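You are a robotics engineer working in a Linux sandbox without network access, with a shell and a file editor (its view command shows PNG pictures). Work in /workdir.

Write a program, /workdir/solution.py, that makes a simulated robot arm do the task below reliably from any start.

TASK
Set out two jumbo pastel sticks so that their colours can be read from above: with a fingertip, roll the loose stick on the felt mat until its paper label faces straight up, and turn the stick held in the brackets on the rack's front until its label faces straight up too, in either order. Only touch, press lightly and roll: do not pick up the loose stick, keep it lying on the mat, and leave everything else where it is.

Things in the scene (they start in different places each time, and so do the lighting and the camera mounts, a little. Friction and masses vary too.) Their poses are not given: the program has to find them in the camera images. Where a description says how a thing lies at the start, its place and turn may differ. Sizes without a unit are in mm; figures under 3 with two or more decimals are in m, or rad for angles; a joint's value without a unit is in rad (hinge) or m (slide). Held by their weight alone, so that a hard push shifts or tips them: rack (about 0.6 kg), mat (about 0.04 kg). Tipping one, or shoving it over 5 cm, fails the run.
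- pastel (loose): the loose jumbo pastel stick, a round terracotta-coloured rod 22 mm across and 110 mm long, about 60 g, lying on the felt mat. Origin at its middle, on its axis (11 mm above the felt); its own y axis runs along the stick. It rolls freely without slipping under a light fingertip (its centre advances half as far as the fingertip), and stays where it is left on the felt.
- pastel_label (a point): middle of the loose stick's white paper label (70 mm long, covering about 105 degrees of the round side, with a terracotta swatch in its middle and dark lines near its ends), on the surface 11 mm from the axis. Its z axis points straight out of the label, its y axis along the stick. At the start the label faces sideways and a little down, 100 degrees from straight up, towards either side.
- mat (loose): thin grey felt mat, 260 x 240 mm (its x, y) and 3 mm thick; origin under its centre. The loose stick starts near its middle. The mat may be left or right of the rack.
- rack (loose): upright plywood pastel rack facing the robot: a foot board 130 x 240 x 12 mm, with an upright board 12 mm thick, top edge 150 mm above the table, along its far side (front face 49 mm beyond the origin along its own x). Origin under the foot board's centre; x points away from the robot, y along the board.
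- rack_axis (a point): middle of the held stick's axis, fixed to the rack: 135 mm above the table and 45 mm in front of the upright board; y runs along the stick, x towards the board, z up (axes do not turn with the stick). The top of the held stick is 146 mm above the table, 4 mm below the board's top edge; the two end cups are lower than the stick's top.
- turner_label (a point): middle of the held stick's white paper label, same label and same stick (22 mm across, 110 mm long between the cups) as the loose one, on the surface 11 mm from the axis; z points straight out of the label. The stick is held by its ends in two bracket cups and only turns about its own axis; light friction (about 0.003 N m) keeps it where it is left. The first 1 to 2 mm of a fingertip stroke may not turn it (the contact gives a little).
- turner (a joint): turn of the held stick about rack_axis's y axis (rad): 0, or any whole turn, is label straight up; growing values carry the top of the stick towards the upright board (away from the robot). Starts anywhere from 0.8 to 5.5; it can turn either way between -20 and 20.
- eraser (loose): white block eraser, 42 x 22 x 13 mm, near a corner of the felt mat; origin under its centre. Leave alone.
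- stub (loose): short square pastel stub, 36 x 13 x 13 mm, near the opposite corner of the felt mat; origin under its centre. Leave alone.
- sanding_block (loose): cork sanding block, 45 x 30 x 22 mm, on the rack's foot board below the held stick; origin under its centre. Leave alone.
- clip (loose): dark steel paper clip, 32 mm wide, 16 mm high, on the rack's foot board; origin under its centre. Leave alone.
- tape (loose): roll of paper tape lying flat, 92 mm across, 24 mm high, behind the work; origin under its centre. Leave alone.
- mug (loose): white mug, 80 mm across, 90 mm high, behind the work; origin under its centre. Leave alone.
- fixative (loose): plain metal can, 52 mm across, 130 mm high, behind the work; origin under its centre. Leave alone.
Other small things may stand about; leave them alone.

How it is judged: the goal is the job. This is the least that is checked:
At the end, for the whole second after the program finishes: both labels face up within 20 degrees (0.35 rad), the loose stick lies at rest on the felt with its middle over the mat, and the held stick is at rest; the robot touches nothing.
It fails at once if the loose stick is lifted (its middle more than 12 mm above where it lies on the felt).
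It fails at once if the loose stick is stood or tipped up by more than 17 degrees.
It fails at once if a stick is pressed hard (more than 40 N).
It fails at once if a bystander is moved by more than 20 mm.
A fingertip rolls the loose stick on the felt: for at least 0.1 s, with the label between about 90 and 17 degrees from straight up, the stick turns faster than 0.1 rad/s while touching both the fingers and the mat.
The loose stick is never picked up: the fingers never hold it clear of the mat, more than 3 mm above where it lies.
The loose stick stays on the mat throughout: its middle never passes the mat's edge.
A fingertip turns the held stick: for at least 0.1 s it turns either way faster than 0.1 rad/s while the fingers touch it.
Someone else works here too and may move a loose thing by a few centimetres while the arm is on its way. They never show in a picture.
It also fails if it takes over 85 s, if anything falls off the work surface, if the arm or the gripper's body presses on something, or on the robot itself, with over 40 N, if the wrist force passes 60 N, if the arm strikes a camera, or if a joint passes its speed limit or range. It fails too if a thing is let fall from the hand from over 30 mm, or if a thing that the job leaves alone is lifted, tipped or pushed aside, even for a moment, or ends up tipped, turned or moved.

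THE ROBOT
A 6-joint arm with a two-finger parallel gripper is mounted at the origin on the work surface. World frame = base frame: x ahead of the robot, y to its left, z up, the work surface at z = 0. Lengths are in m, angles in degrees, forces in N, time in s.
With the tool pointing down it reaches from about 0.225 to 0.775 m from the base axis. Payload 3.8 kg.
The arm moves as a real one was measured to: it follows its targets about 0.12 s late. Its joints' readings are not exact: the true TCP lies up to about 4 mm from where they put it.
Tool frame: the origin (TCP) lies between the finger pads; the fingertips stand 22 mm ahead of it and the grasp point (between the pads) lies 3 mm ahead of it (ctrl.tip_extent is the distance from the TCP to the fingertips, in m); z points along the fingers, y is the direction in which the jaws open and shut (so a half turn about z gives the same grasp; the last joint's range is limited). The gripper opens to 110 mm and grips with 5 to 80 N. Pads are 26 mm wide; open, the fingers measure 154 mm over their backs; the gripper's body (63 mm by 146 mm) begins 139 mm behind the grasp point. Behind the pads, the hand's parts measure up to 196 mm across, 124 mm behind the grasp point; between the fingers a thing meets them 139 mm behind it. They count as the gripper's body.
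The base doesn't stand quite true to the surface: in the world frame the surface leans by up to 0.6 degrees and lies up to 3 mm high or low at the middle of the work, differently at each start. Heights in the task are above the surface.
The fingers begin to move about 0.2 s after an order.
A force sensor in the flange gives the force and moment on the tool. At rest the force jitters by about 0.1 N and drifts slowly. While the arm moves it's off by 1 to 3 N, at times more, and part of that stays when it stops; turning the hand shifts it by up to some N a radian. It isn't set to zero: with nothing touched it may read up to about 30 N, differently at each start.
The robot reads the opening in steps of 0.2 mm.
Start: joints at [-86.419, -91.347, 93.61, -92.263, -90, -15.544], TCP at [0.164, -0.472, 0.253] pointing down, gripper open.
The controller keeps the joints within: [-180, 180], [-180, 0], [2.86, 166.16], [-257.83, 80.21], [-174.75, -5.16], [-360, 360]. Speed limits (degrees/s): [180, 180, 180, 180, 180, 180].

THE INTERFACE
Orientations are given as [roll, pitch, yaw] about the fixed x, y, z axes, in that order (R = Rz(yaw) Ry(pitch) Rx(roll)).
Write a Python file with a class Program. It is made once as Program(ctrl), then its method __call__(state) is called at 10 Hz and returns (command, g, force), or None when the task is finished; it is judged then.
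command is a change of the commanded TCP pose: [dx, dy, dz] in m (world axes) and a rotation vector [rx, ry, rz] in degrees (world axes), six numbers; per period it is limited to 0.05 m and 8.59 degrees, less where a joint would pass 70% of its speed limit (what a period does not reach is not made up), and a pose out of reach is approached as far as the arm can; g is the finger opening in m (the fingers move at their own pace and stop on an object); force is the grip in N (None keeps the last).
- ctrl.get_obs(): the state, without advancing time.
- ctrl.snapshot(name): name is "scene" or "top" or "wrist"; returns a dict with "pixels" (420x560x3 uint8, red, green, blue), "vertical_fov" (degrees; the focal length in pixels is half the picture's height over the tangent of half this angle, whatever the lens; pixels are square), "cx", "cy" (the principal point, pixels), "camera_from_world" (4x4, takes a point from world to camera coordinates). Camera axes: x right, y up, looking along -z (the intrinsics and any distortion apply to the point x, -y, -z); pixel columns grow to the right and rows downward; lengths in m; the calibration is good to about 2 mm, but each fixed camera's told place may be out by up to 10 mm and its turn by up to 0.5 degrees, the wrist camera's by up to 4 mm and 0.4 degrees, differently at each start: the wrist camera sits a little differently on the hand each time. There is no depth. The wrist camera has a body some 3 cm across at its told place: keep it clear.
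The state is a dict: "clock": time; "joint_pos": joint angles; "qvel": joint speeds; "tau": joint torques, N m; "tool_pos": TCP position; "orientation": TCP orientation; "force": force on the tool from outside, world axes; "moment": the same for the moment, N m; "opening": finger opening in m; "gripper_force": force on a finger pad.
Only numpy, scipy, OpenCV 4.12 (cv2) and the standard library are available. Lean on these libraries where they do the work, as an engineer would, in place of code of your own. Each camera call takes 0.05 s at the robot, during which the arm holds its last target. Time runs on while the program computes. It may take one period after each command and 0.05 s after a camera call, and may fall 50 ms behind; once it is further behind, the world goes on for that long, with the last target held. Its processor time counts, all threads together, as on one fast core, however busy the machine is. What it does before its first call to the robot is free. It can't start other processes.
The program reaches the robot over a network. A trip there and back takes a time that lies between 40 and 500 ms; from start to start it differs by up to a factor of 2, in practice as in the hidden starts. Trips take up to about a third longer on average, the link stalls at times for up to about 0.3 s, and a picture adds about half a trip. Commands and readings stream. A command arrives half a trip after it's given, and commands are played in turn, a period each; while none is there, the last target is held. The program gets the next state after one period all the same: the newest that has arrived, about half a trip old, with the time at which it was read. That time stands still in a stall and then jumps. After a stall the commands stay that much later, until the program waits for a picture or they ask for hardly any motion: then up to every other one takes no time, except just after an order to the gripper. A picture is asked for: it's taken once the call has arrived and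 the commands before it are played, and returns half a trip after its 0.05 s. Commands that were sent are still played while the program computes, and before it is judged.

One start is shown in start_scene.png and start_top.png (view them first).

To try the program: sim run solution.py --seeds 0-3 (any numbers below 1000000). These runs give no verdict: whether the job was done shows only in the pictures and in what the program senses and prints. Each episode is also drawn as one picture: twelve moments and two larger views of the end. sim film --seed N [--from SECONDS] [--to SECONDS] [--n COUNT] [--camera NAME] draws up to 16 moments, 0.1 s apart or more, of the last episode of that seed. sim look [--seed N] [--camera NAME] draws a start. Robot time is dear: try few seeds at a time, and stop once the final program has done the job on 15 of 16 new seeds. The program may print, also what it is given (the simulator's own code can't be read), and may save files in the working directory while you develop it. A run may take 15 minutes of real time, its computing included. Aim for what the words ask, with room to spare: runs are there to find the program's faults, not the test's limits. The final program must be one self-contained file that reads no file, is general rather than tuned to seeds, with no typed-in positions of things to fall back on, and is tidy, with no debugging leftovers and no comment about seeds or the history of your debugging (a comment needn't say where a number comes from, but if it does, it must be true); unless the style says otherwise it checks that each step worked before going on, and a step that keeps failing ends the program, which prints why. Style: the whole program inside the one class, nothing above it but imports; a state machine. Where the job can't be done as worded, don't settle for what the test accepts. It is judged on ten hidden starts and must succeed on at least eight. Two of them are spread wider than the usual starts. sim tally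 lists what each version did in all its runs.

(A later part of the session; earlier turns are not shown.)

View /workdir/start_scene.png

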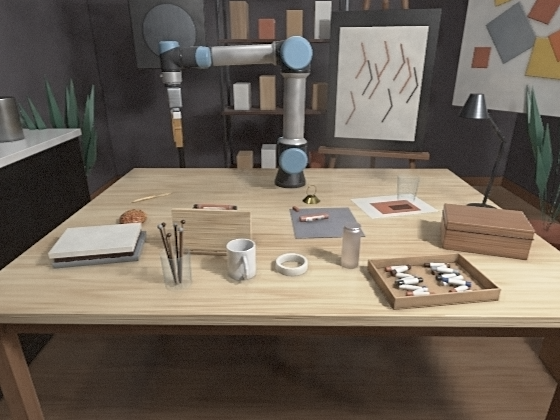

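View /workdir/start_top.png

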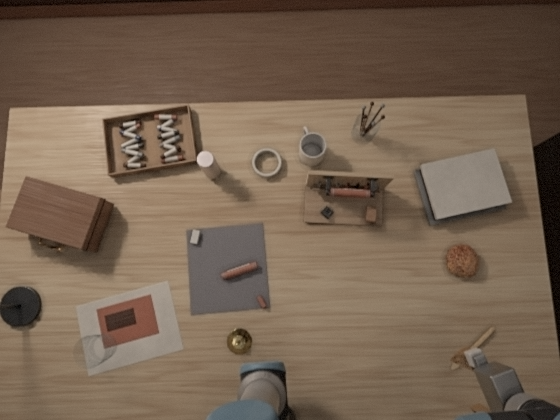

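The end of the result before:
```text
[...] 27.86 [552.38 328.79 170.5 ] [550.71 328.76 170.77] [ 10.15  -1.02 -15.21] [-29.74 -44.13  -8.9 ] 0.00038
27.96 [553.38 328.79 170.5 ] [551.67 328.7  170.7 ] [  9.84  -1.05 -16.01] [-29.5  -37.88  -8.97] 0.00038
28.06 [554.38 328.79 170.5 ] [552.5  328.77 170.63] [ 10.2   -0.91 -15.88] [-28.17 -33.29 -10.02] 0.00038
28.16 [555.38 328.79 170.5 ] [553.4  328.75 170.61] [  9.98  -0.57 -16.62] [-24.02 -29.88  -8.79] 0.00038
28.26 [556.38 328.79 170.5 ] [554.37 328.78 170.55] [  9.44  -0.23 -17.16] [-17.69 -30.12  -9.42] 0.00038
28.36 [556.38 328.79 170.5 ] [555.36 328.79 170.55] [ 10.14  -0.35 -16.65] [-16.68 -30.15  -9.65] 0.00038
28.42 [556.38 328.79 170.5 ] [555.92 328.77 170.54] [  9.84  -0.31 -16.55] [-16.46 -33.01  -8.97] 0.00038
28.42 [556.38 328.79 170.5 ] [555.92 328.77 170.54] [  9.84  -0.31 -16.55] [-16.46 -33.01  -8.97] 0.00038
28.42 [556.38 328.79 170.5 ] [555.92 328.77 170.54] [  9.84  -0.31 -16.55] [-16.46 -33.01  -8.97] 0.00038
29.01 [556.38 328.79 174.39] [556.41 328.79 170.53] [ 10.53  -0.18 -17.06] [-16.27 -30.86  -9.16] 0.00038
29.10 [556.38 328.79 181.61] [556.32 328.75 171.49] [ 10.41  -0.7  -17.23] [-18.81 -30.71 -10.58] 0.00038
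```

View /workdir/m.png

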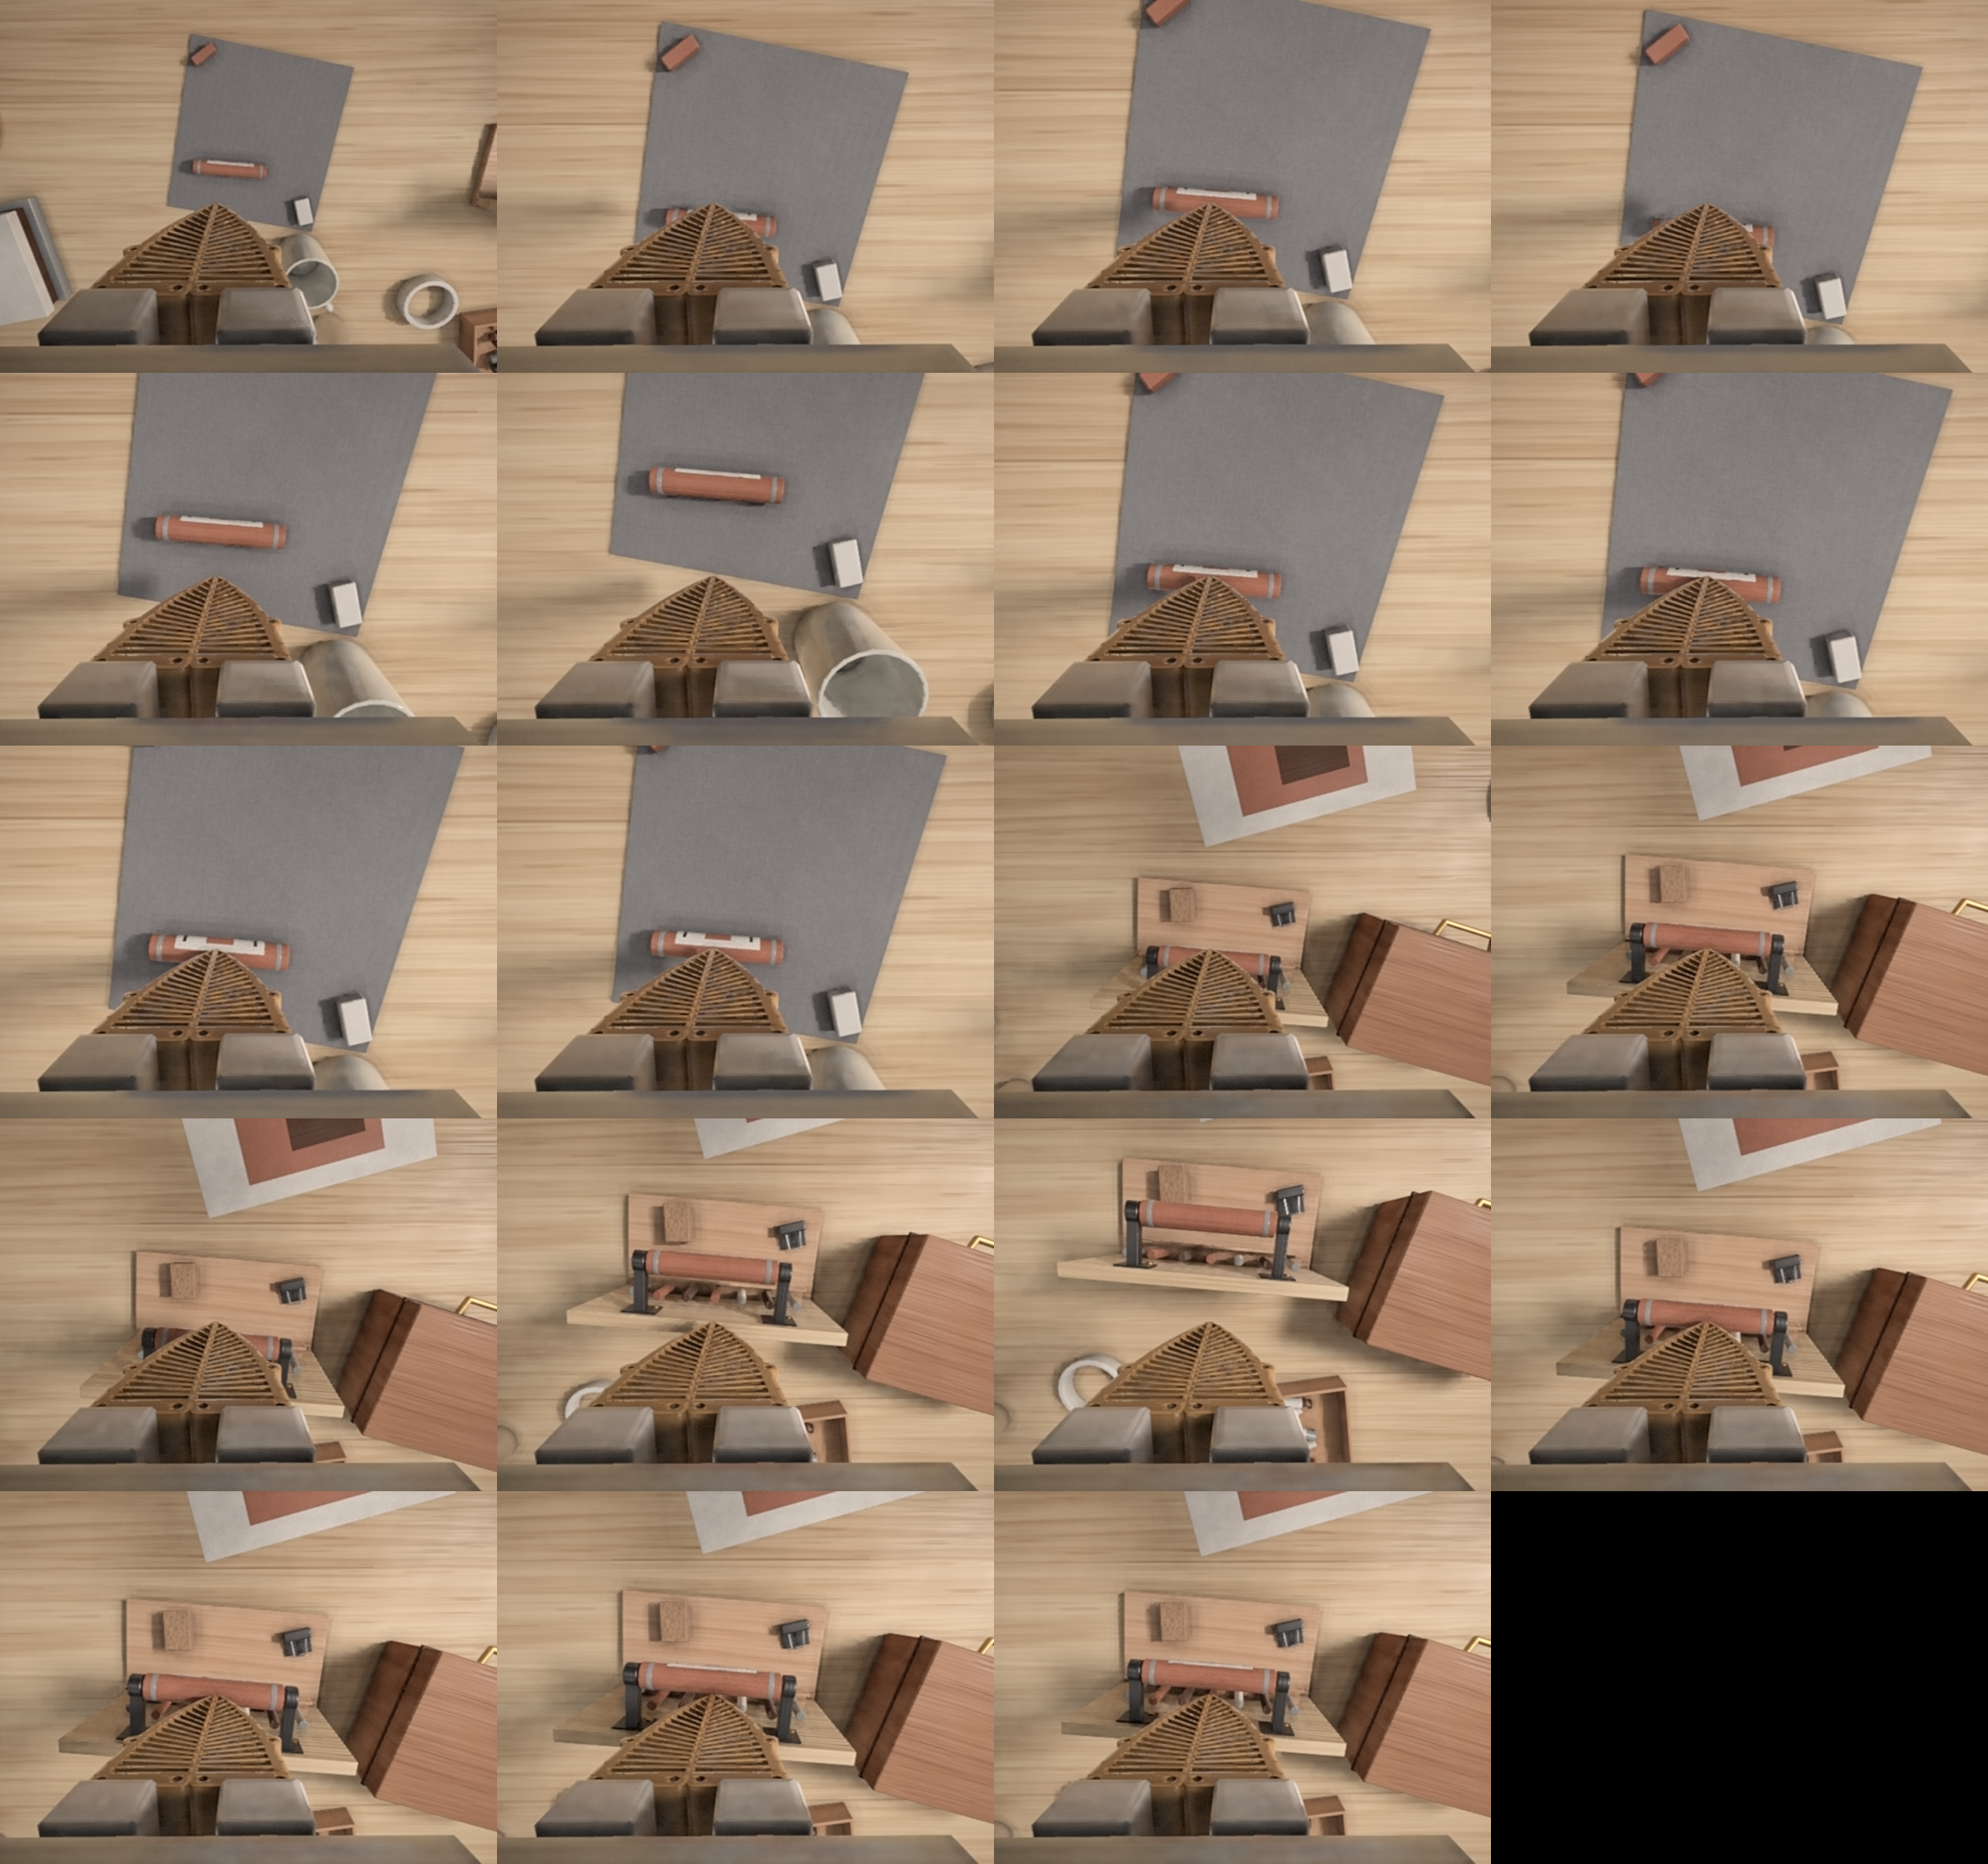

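```bash
cd /workdir; python3 -c "
import pickle,cv2,numpy as np
from scipy.spatial.transform import Rotation as R
log,sh=pickle.load(open('d/probe1.pkl','rb'))
np.set_printoptions(precision=4,suppress=True,linewidth=200)
for o,st,p in sh[:3]:
    W=np.linalg.inv(o['camera_from_world']); T=np.eye(4); T[:3,:3]=R.from_euler('xyz',st['orientation'],degrees=True).as_matrix(); T[:3,3]=st['tool_pos']
    C=np.linalg.inv(T)@W; print(C)
f=210/np.tan(np.radians(o['vertical_fov']/2))
for x in (-.013,-.008,0,.013):
    q=np.linalg.inv(C)@[x,0,.022,1]; print(x,o['cx']+f*q[0]/-q[2],o['cy']-f*q[1]/-q[2])
Z=[cv2.resize(sh[k][0]['pixels'][y:y+110,140:350,::-1],None,fx=4,fy=4,interpolation=2) for k,y in ((4,130),(5,80),(8,170),(13,120),(14,70),(17,160))]
cv2.imwrite('m.png',np.vstack([np.hstack(Z[k:k+2]) for k in (0,2,4)]))
"; sim film --seed 0 --from 26 --to 29 --n 4 --camera scene
```

View /workdir/m.png

View /workdir/pics/film_2_0.png

```text
[[-0.0004 -0.9743 -0.225  -0.0751]
 [-1.      0.0005 -0.0003 -0.0218]
 [ 0.0004  0.225  -0.9743 -0.1993]
 [ 0.      0.      0.      1.    ]]
[[-0.0003 -0.9744 -0.225  -0.0751]
 [-1.      0.0004 -0.0003 -0.0218]
 [ 0.0004  0.225  -0.9744 -0.1993]
 [ 0.      0.      0.      1.    ]]
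[[-0.0004 -0.9744 -0.225  -0.0751]
 [-1.      0.0005 -0.0003 -0.0218]
 [ 0.0004  0.225  -0.9744 -0.1993]
 [ 0.      0.      0.      1.    ]]
-0.013 242.56291969944675 224.87690256089328
-0.008 242.71184827377294 231.738369385965
0 242.9471361718695 242.57860011022007
0.013 243.3218052699153 259.8404291329724
picture: /workdir/pics/part_0_0.png
```

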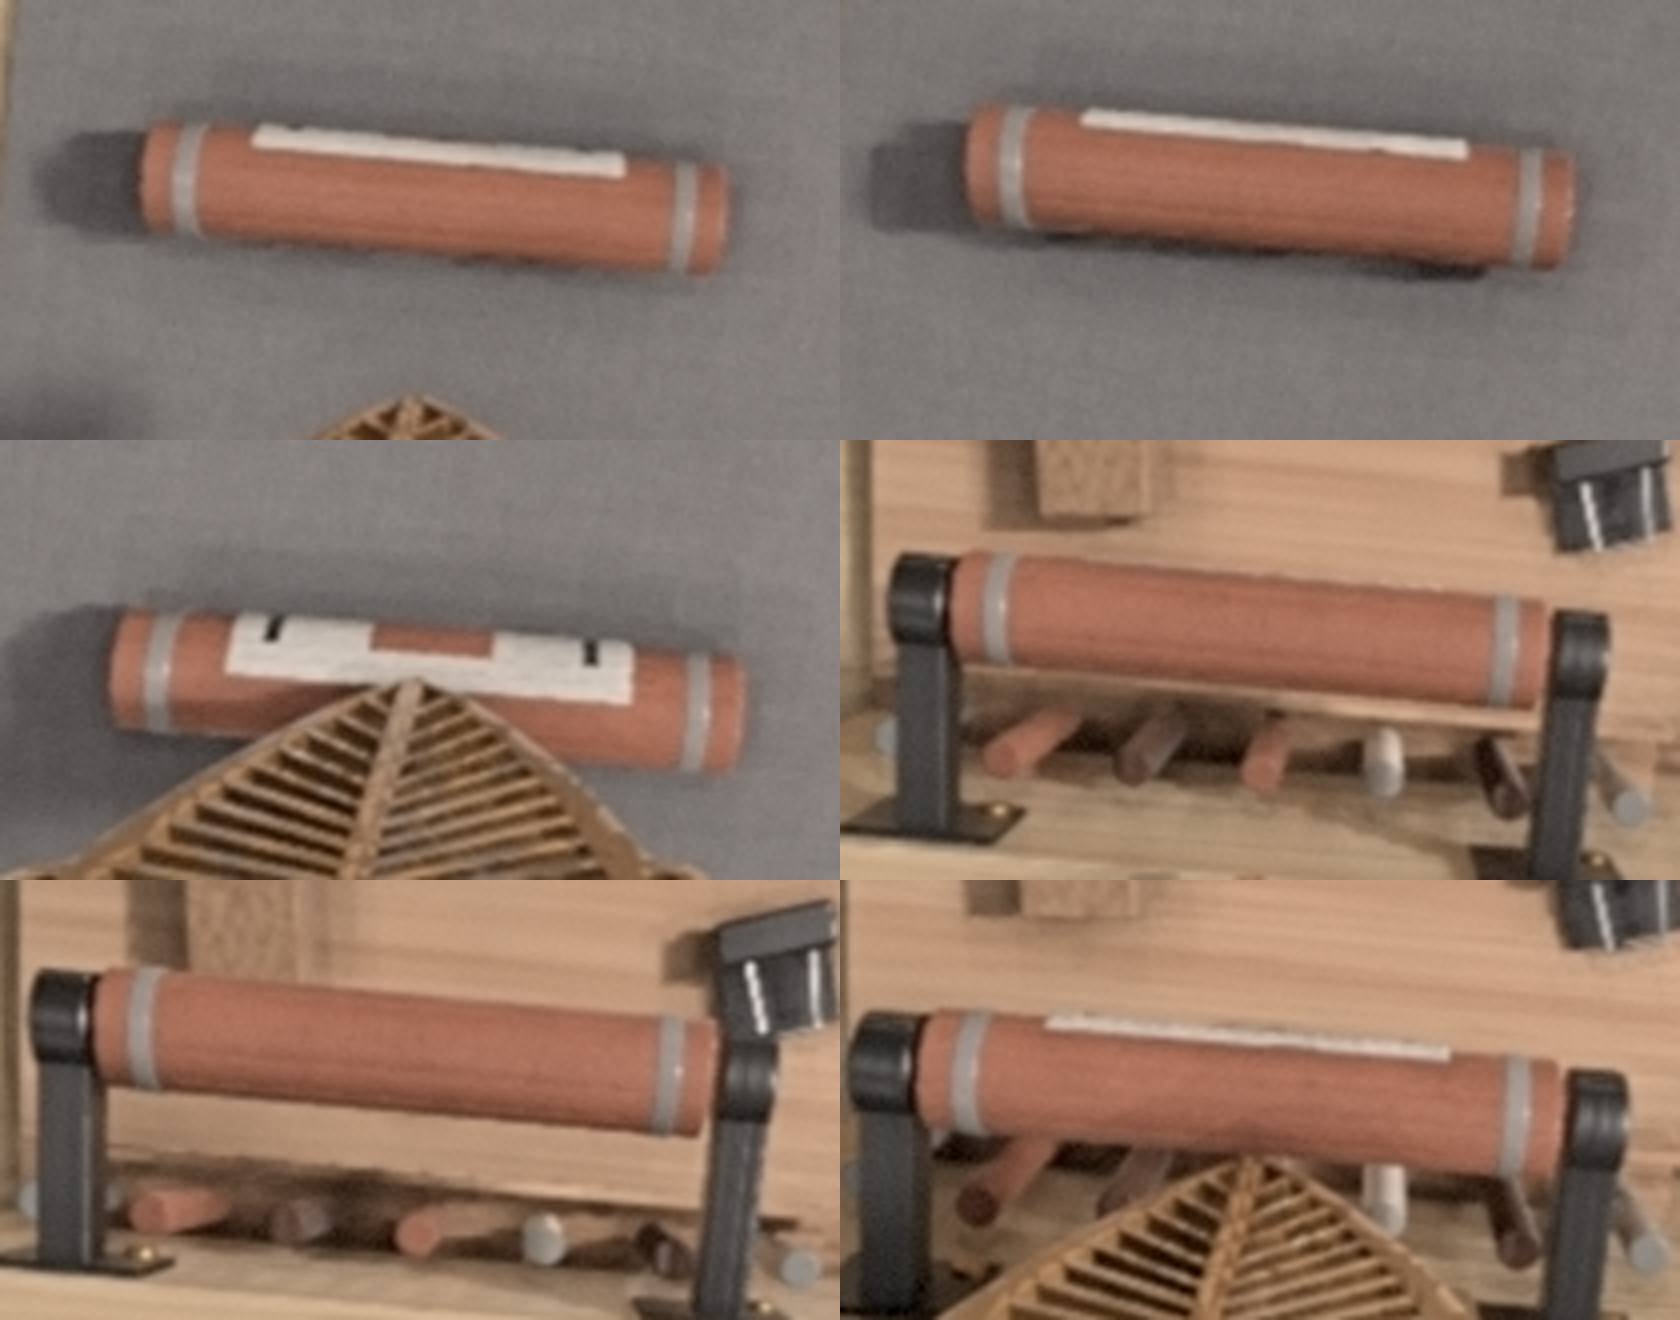

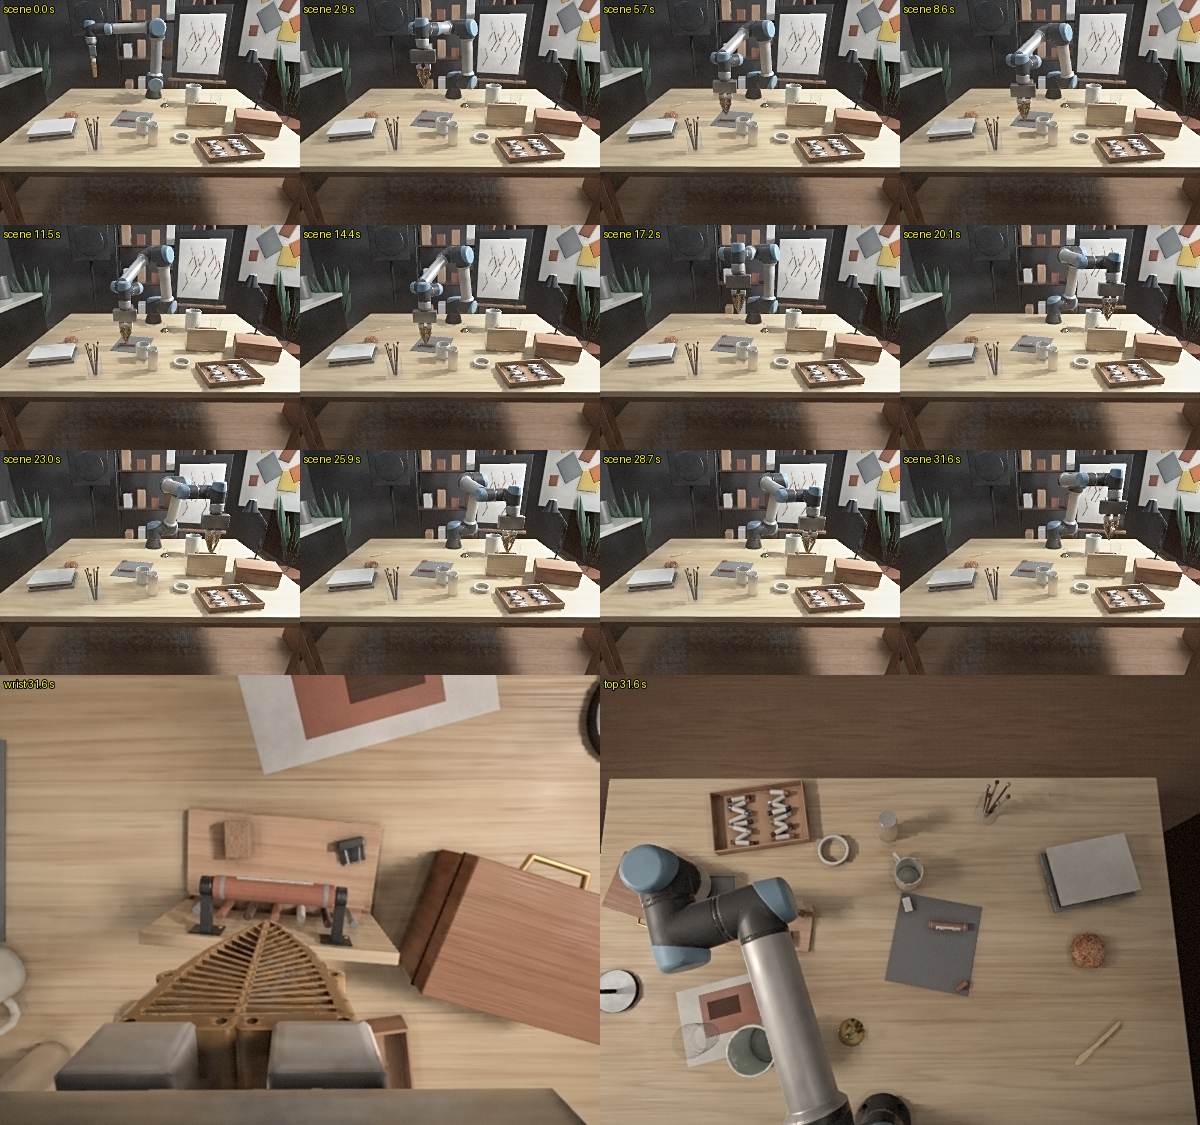

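```bash
cd /workdir; cat > vis.py <<'E'
import cv2
import numpy as np
from scipy.ndimage import gaussian_filter1d, map_coordinates
from scipy.optimize import minimize
from scipy.spatial.transform import Rotation


class Program:
    RADIUS = 0.011
    RING = 0.047
    LABEL_HALF_ANGLE = np.radians(52.5)
    AXIS_HEIGHT = {"loose": 0.014, "held": 0.135}

    # ---------------------------------------------------------------- vision

    @staticmethod
    def axes(yaw):
        """Columns: across the stick (the rolling direction), along it, up."""
        return Rotation.from_euler("z", yaw).as_matrix()

    @staticmethod
    def develop(shot):
        """Turn a snapshot into a projection matrix, an eye point and colour maps."""
        rgb = shot["pixels"].astype(np.float32) + 4
        focal = rgb.shape[0] / 2 / np.tan(np.radians(shot["vertical_fov"]) / 2)
        lens = np.array([[focal, 0, -shot["cx"]], [0, -focal, -shot["cy"]], [0, 0, -1]])
        pose = np.asarray(shot["camera_from_world"])
        r, g, b = cv2.split(np.log(rgb))
        return {"project": lens @ pose[:3], "eye": np.linalg.inv(pose)[:3, 3],
                "red": (r - g) - 0.5 * (g - b), "warm": r - b, "light": g,
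                "pale": rgb[..., 2] / rgb[..., 0]}

    @staticmethod
    def sample(view, channel, points):
        """Values of a colour map at world points."""
        q = points @ view["project"][:, :3].T + view["project"][:, 3]
        return map_coordinates(view[channel], [q[..., 1] / q[..., 2], q[..., 0] / q[..., 2]],
                               order=1, mode="nearest")

    def search(self, view, pattern, centre, reach, cell, yaws):
        """Slide a pattern over the level plane through centre; best (score, place, yaw)."""
        n, pad = int(reach / cell), int(0.08 / cell)
        size = 2 * (n + pad) + 1
        best = (-np.inf, None, None)
        for yaw in yaws:
            across, along, _ = self.axes(yaw).T * cell
            corner = centre - (n + pad) * (across + along)
            warp = view["project"] @ np.array([[*along, 0], [*across, 0], [*corner, 1]]).T
            sums = {}

            def mean(channel, u0, u1, v0, v1):
                """Mean over u0..u1 mm across and v0..v1 mm along, for every place."""
                if channel not in sums:
                    sums[channel] = cv2.integral(cv2.warpPerspective(
                        view[channel], warp, (size, size), borderMode=cv2.BORDER_REPLICATE,
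                        flags=cv2.INTER_LINEAR | cv2.WARP_INVERSE_MAP), sdepth=cv2.CV_32F)
                a, b, c, d = (pad + int(np.floor(x / 1000 / cell + 1))
                              for x in (*sorted((u0, u1)), *sorted((v0, v1))))
                s, m = sums[channel], 2 * n + 1
                return (s[b:b + m, d:d + m] - s[a:a + m, d:d + m] - s[b:b + m, c:c + m]
                        + s[a:a + m, c:c + m]) / ((b - a) * (d - c))

            _, score, _, (col, row) = cv2.minMaxLoc(pattern(mean))
            if score > best[0]:
                best = (score, centre + (row - n) * across + (col - n) * along, yaw)
        return best

    @staticmethod
    def loose_from_afar(mean):
        """A red bar with grey felt on both sides."""
        bar = np.minimum.reduce([mean("red", -7, 7, v, v + 34) for v in (-51, -17, 17)])
        sides = [(u, u + 12, -50, 50) for u in (-29, 17)]
        return bar - np.maximum.reduce([mean("red", *s) + 0.5 * mean("warm", *s) for s in sides])

    @staticmethod
    def held_from_afar(mean):
        """A bar, red at least near its ends, between two dark cups on dark arms."""
        ends = []
        for e in (-1, 1):
            end = (-8, 8, 34 * e, 52 * e)
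            cup, arm = (-8, 8, 57 * e, 66 * e), (8, 30, 57 * e, 66 * e)
            red = mean("red", *end) - np.maximum(mean("red", -28, -16, 20 * e, 52 * e),
                                                 mean("red", *cup))
            dark = mean("light", *end) - (mean("light", *cup) + mean("light", *arm)) / 2
            ends.append(np.minimum(red, 0.4 * dark))
        return np.minimum(*ends) + 0.5 * (ends[0] + ends[1])

    @staticmethod
    def stick_from_near(mean):
        """Two red ends, each with a grey ring and something less red on both sides."""
        ends = []
        for e in (-1, 1):
            around = [mean("red", -8, 8, 45 * e, 49 * e), mean("red", 13, 17, 36 * e, 54 * e),
                      mean("red", -17, -13, 36 * e, 54 * e), mean("red", -8, 8, 57 * e, 62 * e)]
            red = (2 * mean("red", -8, 8, 36 * e, 43 * e) + mean("red", -8, 8, 50 * e, 54 * e)) / 3
            ends.append(red - 0.5 * np.mean(around, 0) - 0.5 * np.max(around, 0))
        return np.minimum(*ends)

    def surface(self, view, place, yaw, offsets, stations):
        """Points on the stick's visible side, by offset from its midline as seen and by
        station along it, with their angles from straight up. Offsets beyond the radius
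        give points beside the stick."""
        frame = self.axes(yaw)
        u, _, w = (view["eye"] - place) @ frame
        facing, distance = np.arctan2(u, w), np.hypot(u, w)
        ray = np.arctan(np.asarray(offsets) / distance)
        miss = distance * np.sin(ray)
        angle = facing - ray + np.arcsin(np.clip(miss / self.RADIUS, -1, 1))
        radius = np.maximum(np.abs(miss), self.RADIUS)
        local = np.broadcast_arrays((radius * np.sin(angle))[:, None], np.asarray(stations)[None],
                                    (radius * np.cos(angle))[:, None])
        return place + np.stack(local, -1) @ frame.T, angle

    def refine(self, view, place, yaw):
        """Fit the stick's outline and rings; the rings' spacing gives its distance."""
        sight = (place - view["eye"]) / np.linalg.norm(place - view["eye"])
        moves = np.column_stack([self.axes(yaw)[:, :2], 3 * sight]) * 0.001
        bare = np.r_[37:44, 51:54] * 0.001
        gap = np.array([0.0005, 0.001, 0.0015])

        def pose(x):
            return place + moves @ x[:3], yaw + 0.02 * x[3]

        def cost(x):
            def red(offsets, stations):
                points, _ = self.surface(view, *pose(x), np.r_[offsets, -offsets],
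                                         np.r_[stations, -stations])
                return self.sample(view, "red", points).mean()
            band = np.array([0.001, 0.003, 0.005, 0.007])
            return (red(self.RADIUS + gap, bare) - red(self.RADIUS - gap, bare)
                    + red(band, self.RING + np.linspace(-0.0015, 0.0015, 4))
                    - red(band, self.RING + np.array([-0.004, -0.003, 0.003, 0.004])))

        fit = minimize(cost, np.zeros(4), method="Nelder-Mead", options={
            "initial_simplex": np.vstack([np.zeros(4), np.eye(4)]), "xatol": 0.03, "maxfev": 200})
        return -fit.fun, *pose(fit.x)

    def label_angle(self, view, place, yaw):
        """The label's angle from straight up (positive across the stick), None if unseen."""
        offsets = np.arange(-0.014, 0.0141, 0.0002)

        def paleness(stations):
            points, angle = self.surface(view, place, yaw, offsets,
                                         np.r_[stations, -stations] * 0.001)
            return self.sample(view, "pale", points).mean(1), angle

        paper, angle = paleness(np.r_[14:25, 32:34])
        seen = paper - paleness(np.r_[38:43])[0]
        turns = np.radians(np.arange(-180, 180))
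        covered = np.cos(angle - turns[:, None]) > np.cos(self.LABEL_HALF_ANGLE)
        models = gaussian_filter1d(1.0 * (covered & (np.abs(offsets) < self.RADIUS)), 4, axis=1)
        gain = np.clip(models @ seen / ((models ** 2).sum(1) + 1e-9), 0.3, 0.6)
        best = np.argmin(((gain[:, None] * models - seen) ** 2).sum(1))
        self.dbg=(seen,gain[best],models[best].sum()*.2)
        return turns[best] if models[best].sum() > 5 else None
E
cat > t1.py <<'E'
import pickle,time,cv2,numpy as np
from vis import Program
cv2.setNumThreads(1)
P=Program(); o=pickle.load(open('d/probe0.pkl','rb'))['top']
T=[]
for i in range(40):
    im=cv2.imread(f'd/top_{i}.png'); o['pixels']=im[...,::-1]; v=P.develop(o); t=time.time()
    L=P.search(v,P.loose_from_afar,np.array([.55,0,.014]),.5,.003,np.radians(np.arange(0,180,7.5)))
    H=P.search(v,P.held_from_afar,np.array([.55,0,.135]),.5,.003,np.radians(np.arange(-50,51,5)))
    print(i,'%.2f'%(time.time()-t),*['| %.3f %s %.0f r=%.2f'%(s,p[:2].round(3),np.degrees(y),np.hypot(*p[:2])) for s,p,y in (L,H)])
    for s,p,y in (L,H):
        for e in (-1,1):
            q=v['project']@np.r_[p+e*.055*P.axes(y)[:,1],1]; cv2.circle(im,tuple(int(round(k)) for k in q[:2]/q[2]),2,(0,255,0),-1)
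    T.append(im[110:330,70:450])
cv2.imwrite('m.png',np.vstack([np.hstack(T[k:k+5]) for k in range(0,40,5)]))
log,sh=pickle.load(open('d/probe1.pkl','rb'))
for k,(o,st,p) in enumerate(sh):
    t=time.time(); v=P.develop(o); c=np.array([.526,-.186,.014] if k<10 else [.546,.329,.135])
    s,c,y=P.search(v,P.stick_from_near,c,.08,.001,np.radians(np.arange(-21,22,3))); t1=time.time()
    q,c,y=P.refine(v,c,y); a=P.label_angle(v,c,y)
    print(k,'%.2f %.2f s=%.3f q=%.3f'%(t1-t,time.time()-t1,s,q),(c*1000).round(1),np.degrees(y).round(1),a and np.degrees(a).round(),np.round(P.dbg[1:],2),(p*1000).round(1))
E
python3 t1.py
```

View /workdir/m.png

```text
0 0.20 | 0.128 [ 0.532 -0.185] 172 r=0.56 | 0.143 [0.548 0.322] -5 r=0.64
1 0.19 | 0.105 [0.476 0.246] 172 r=0.54 | 0.227 [ 0.657 -0.155] 15 r=0.67
2 0.20 | 0.117 [ 0.637 -0.261] 0 r=0.69 | 0.138 [0.682 0.169] -20 r=0.70
3 0.20 | 0.154 [0.597 0.106] 7 r=0.61 | 0.159 [ 0.538 -0.261] -20 r=0.60
4 0.21 | 0.145 [ 0.527 -0.398] 30 r=0.66 | 0.190 [0.611 0.115] -5 r=0.62
5 0.21 | 0.150 [0.608 0.18 ] 75 r=0.63 | 0.209 [ 0.492 -0.107] -20 r=0.50
6 0.18 | 0.091 [0.468 0.277] 7 r=0.54 | 0.153 [ 0.553 -0.12 ] 0 r=0.57
7 0.19 | 0.157 [0.63  0.059] 172 r=0.63 | 0.185 [ 0.603 -0.336] 5 r=0.69
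8 0.19 | 0.154 [ 0.532 -0.21 ] 0 r=0.57 | 0.132 [0.631 0.234] 10 r=0.67
9 0.18 | 0.135 [ 0.589 -0.282] 0 r=0.65 | 0.167 [0.643 0.166] -10 r=0.66
10 0.18 | 0.109 [ 0.589 -0.172] 150 r=0.61 | 0.168 [0.559 0.144] 0 r=0.58
11 0.18 | 0.094 [ 0.682 -0.228] 90 r=0.72 | 0.122 [0.436 0.129] 0 r=0.45
12 0.18 | 0.121 [0.475 0.189] 90 r=0.51 | 0.155 [ 0.556 -0.29 ] -20 r=0.63
13 0.18 | 0.106 [0.582 0.261] 135 r=0.64 | 0.146 [ 0.629 -0.112] 20 r=0.64
14 0.19 | 0.115 [0.627 0.225] 158 r=0.67 | 0.160 [ 0.662 -0.098] 30 r=0.67
15 0.18 | 0.098 [0.01 0.01] 112 r=0.01 | 0.217 [0.506 0.217] -15 r=0.55
16 0.19 | 0.168 [0.56  0.123] 82 r=0.57 | 0.185 [ 0.489 -0.317] -5 r=0.58
17 0.18 | 0.095 [ 0.568 -0.34 ] 112 r=0.66 | 0.144 [0.598 0.19 ] 15 r=0.63
18 0.19 | 0.116 [ 0.463 -0.172] 75 r=0.49 | 0.208 [0.622 0.129] 0 r=0.64
19 0.19 | 0.105 [0.503 0.13 ] 22 r=0.52 | 0.173 [ 0.565 -0.192] -10 r=0.60
20 0.18 | 0.170 [0.453 0.088] 172 r=0.46 | 0.183 [ 0.53  -0.194] -5 r=0.56
21 0.19 | 0.102 [ 0.588 -0.143] 53 r=0.61 | 0.138 [0.596 0.203] 10 r=0.63
22 0.19 | 0.135 [ 0.608 -0.239] 15 r=0.65 | 0.154 [0.485 0.13 ] -10 r=0.50
23 0.18 | 0.110 [ 0.499 -0.189] 120 r=0.53 | 0.128 [0.548 0.198] -10 r=0.58
24 0.19 | 0.094 [0.018 0.059] 105 r=0.06 | 0.167 [ 0.504 -0.289] -30 r=0.58
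25 0.18 | 0.096 [ 0.6  -0.28] 158 r=0.66 | 0.116 [0.566 0.095] -15 r=0.57
26 0.18 | 0.094 [0.013 0.034] 128 r=0.04 | 0.160 [0.562 0.252] 0 r=0.62
27 0.18 | 0.126 [0.607 0.165] 30 r=0.63 | 0.133 [ 0.599 -0.156] 25 r=0.62
28 0.18 | 0.157 [ 0.545 -0.166] 38 r=0.57 | 0.194 [0.643 0.2  ] 20 r=0.67
29 0.18 | 0.157 [ 0.601 -0.276] 45 r=0.66 | 0.186 [0.47  0.084] -25 r=0.48
30 0.18 | 0.102 [ 0.581 -0.155] 172 r=0.60 | 0.162 [0.494 0.254] -10 r=0.56
31 0.18 | 0.107 [0.463 0.35 ] 22 r=0.58 | 0.235 [ 0.528 -0.263] -20 r=0.59
32 0.19 | 0.118 [0.538 0.3  ] 90 r=0.62 | 0.187 [ 0.651 -0.265] 5 r=0.70
33 0.18 | 0.093 [0.452 0.11 ] 75 r=0.47 | 0.167 [ 0.509 -0.259] -15 r=0.57
34 0.18 | 0.074 [ 0.486 -0.344] 135 r=0.60 | 0.120 [0.594 0.31 ] 20 r=0.67
35 0.18 | 0.080 [0.461 0.172] 105 r=0.49 | 0.167 [ 0.652 -0.304] 5 r=0.72
36 0.18 | 0.125 [ 0.515 -0.126] 7 r=0.53 | 0.165 [0.582 0.216] 10 r=0.62
37 0.18 | 0.131 [0.522 0.206] 135 r=0.56 | 0.180 [ 0.605 -0.168] 20 r=0.63
38 0.18 | 0.100 [ 0.512 -0.324] 128 r=0.61 | 0.151 [0.575 0.23 ] 15 r=0.62
39 0.18 | 0.151 [ 0.597 -0.086] 60 r=0.60 | 0.204 [0.49  0.276] -5 r=0.56
0 0.03 0.03 s=0.130 q=0.155 [ 526.7 -185.    17.3] -4.3 -98.0 [0.3 4.6] [ 526.5 -186.4  260. ]
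1 0.03 0.03 s=0.080 q=0.173 [ 523.4 -183.9   17.1] -8.7 None [0.3 0. ] [ 496.5 -186.4  105. ]
2 0.03 0.02 s=0.106 q=0.289 [ 526.2 -183.9   17.7] -4.9 -96.0 [0.31 6.  ] [ 526.5 -186.4   75. ]
3 0.03 0.04 s=0.037 q=0.130 [ 524.7 -184.    17.7] -6.8 None [0.3 0. ] [ 496.5 -186.4   75. ]
4 0.03 0.03 s=0.087 q=0.291 [ 526.1 -183.9   18.3] -4.6 -95.0 [0.3 4.6] [ 566.5 -186.4   75. ]
5 0.03 0.03 s=0.095 q=0.289 [ 526.2 -183.9   18.6] -5.0 -98.0 [0.3 3. ] [ 606.5 -186.4   75. ]
6 0.03 0.03 s=0.095 q=0.298 [ 526.2 -183.9   17.9] -4.9 -95.0 [0.31 6.2 ] [ 526.5 -186.4   59. ]
7 0.03 0.03 s=0.089 q=0.302 [ 526.1 -183.8   17.8] -5.0 -95.0 [0.32 6.4 ] [ 526.5 -186.4   47. ]
8 0.03 0.03 s=0.068 q=0.307 [ 531.6 -184.1   18. ] -4.7 -70.0 [ 0.35 11.  ] [ 536.5 -186.4   47. ]
9 0.03 0.03 s=0.079 q=0.296 [ 531.4 -184.    18.1] -4.7 -69.0 [ 0.34 11.  ] [ 536.5 -186.4   62. ]
10 0.03 0.03 s=0.066 q=0.217 [536.6 327.  142.6] -5.2 None [0.48 0.4 ] [516.4 328.8 226. ]
11 0.03 0.05 s=0.056 q=0.073 [547.1 311.  132.5] 8.0 None [0.3 0. ] [546.4 328.8 196. ]
12 0.03 0.06 s=0.047 q=0.186 [534.8 327.3 140.3] -8.5 None [0.4 0.2] [516.4 328.8 196. ]
13 0.03 0.04 s=0.059 q=0.056 [547.8 316.2 132.7] 10.9 None [0.31 0.2 ] [586.4 328.8 196. ]
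14 0.03 0.05 s=0.063 q=0.058 [535.  316.5 124.2] -4.3 None [0.3 0. ] [626.4 328.8 196. ]
15 0.03 0.04 s=0.063 q=0.038 [544.7 313.2 116.9] -1.9 None [0.3 0. ] [546.4 328.8 180. ]
16 0.03 0.04 s=0.067 q=0.031 [540.3 318.6 134. ] -4.6 None [0.34 0.4 ] [546.4 328.8 170.5]
17 0.03 0.07 s=0.064 q=0.071 [555.6 310.7 110.1] 11.4 None [0.3 0. ] [556.4 328.8 170.5]
18 0.03 0.04 s=0.062 q=0.065 [551.9 317.1 126.3] 11.3 None [0.3 0. ] [556.4 328.8 185.5]
```

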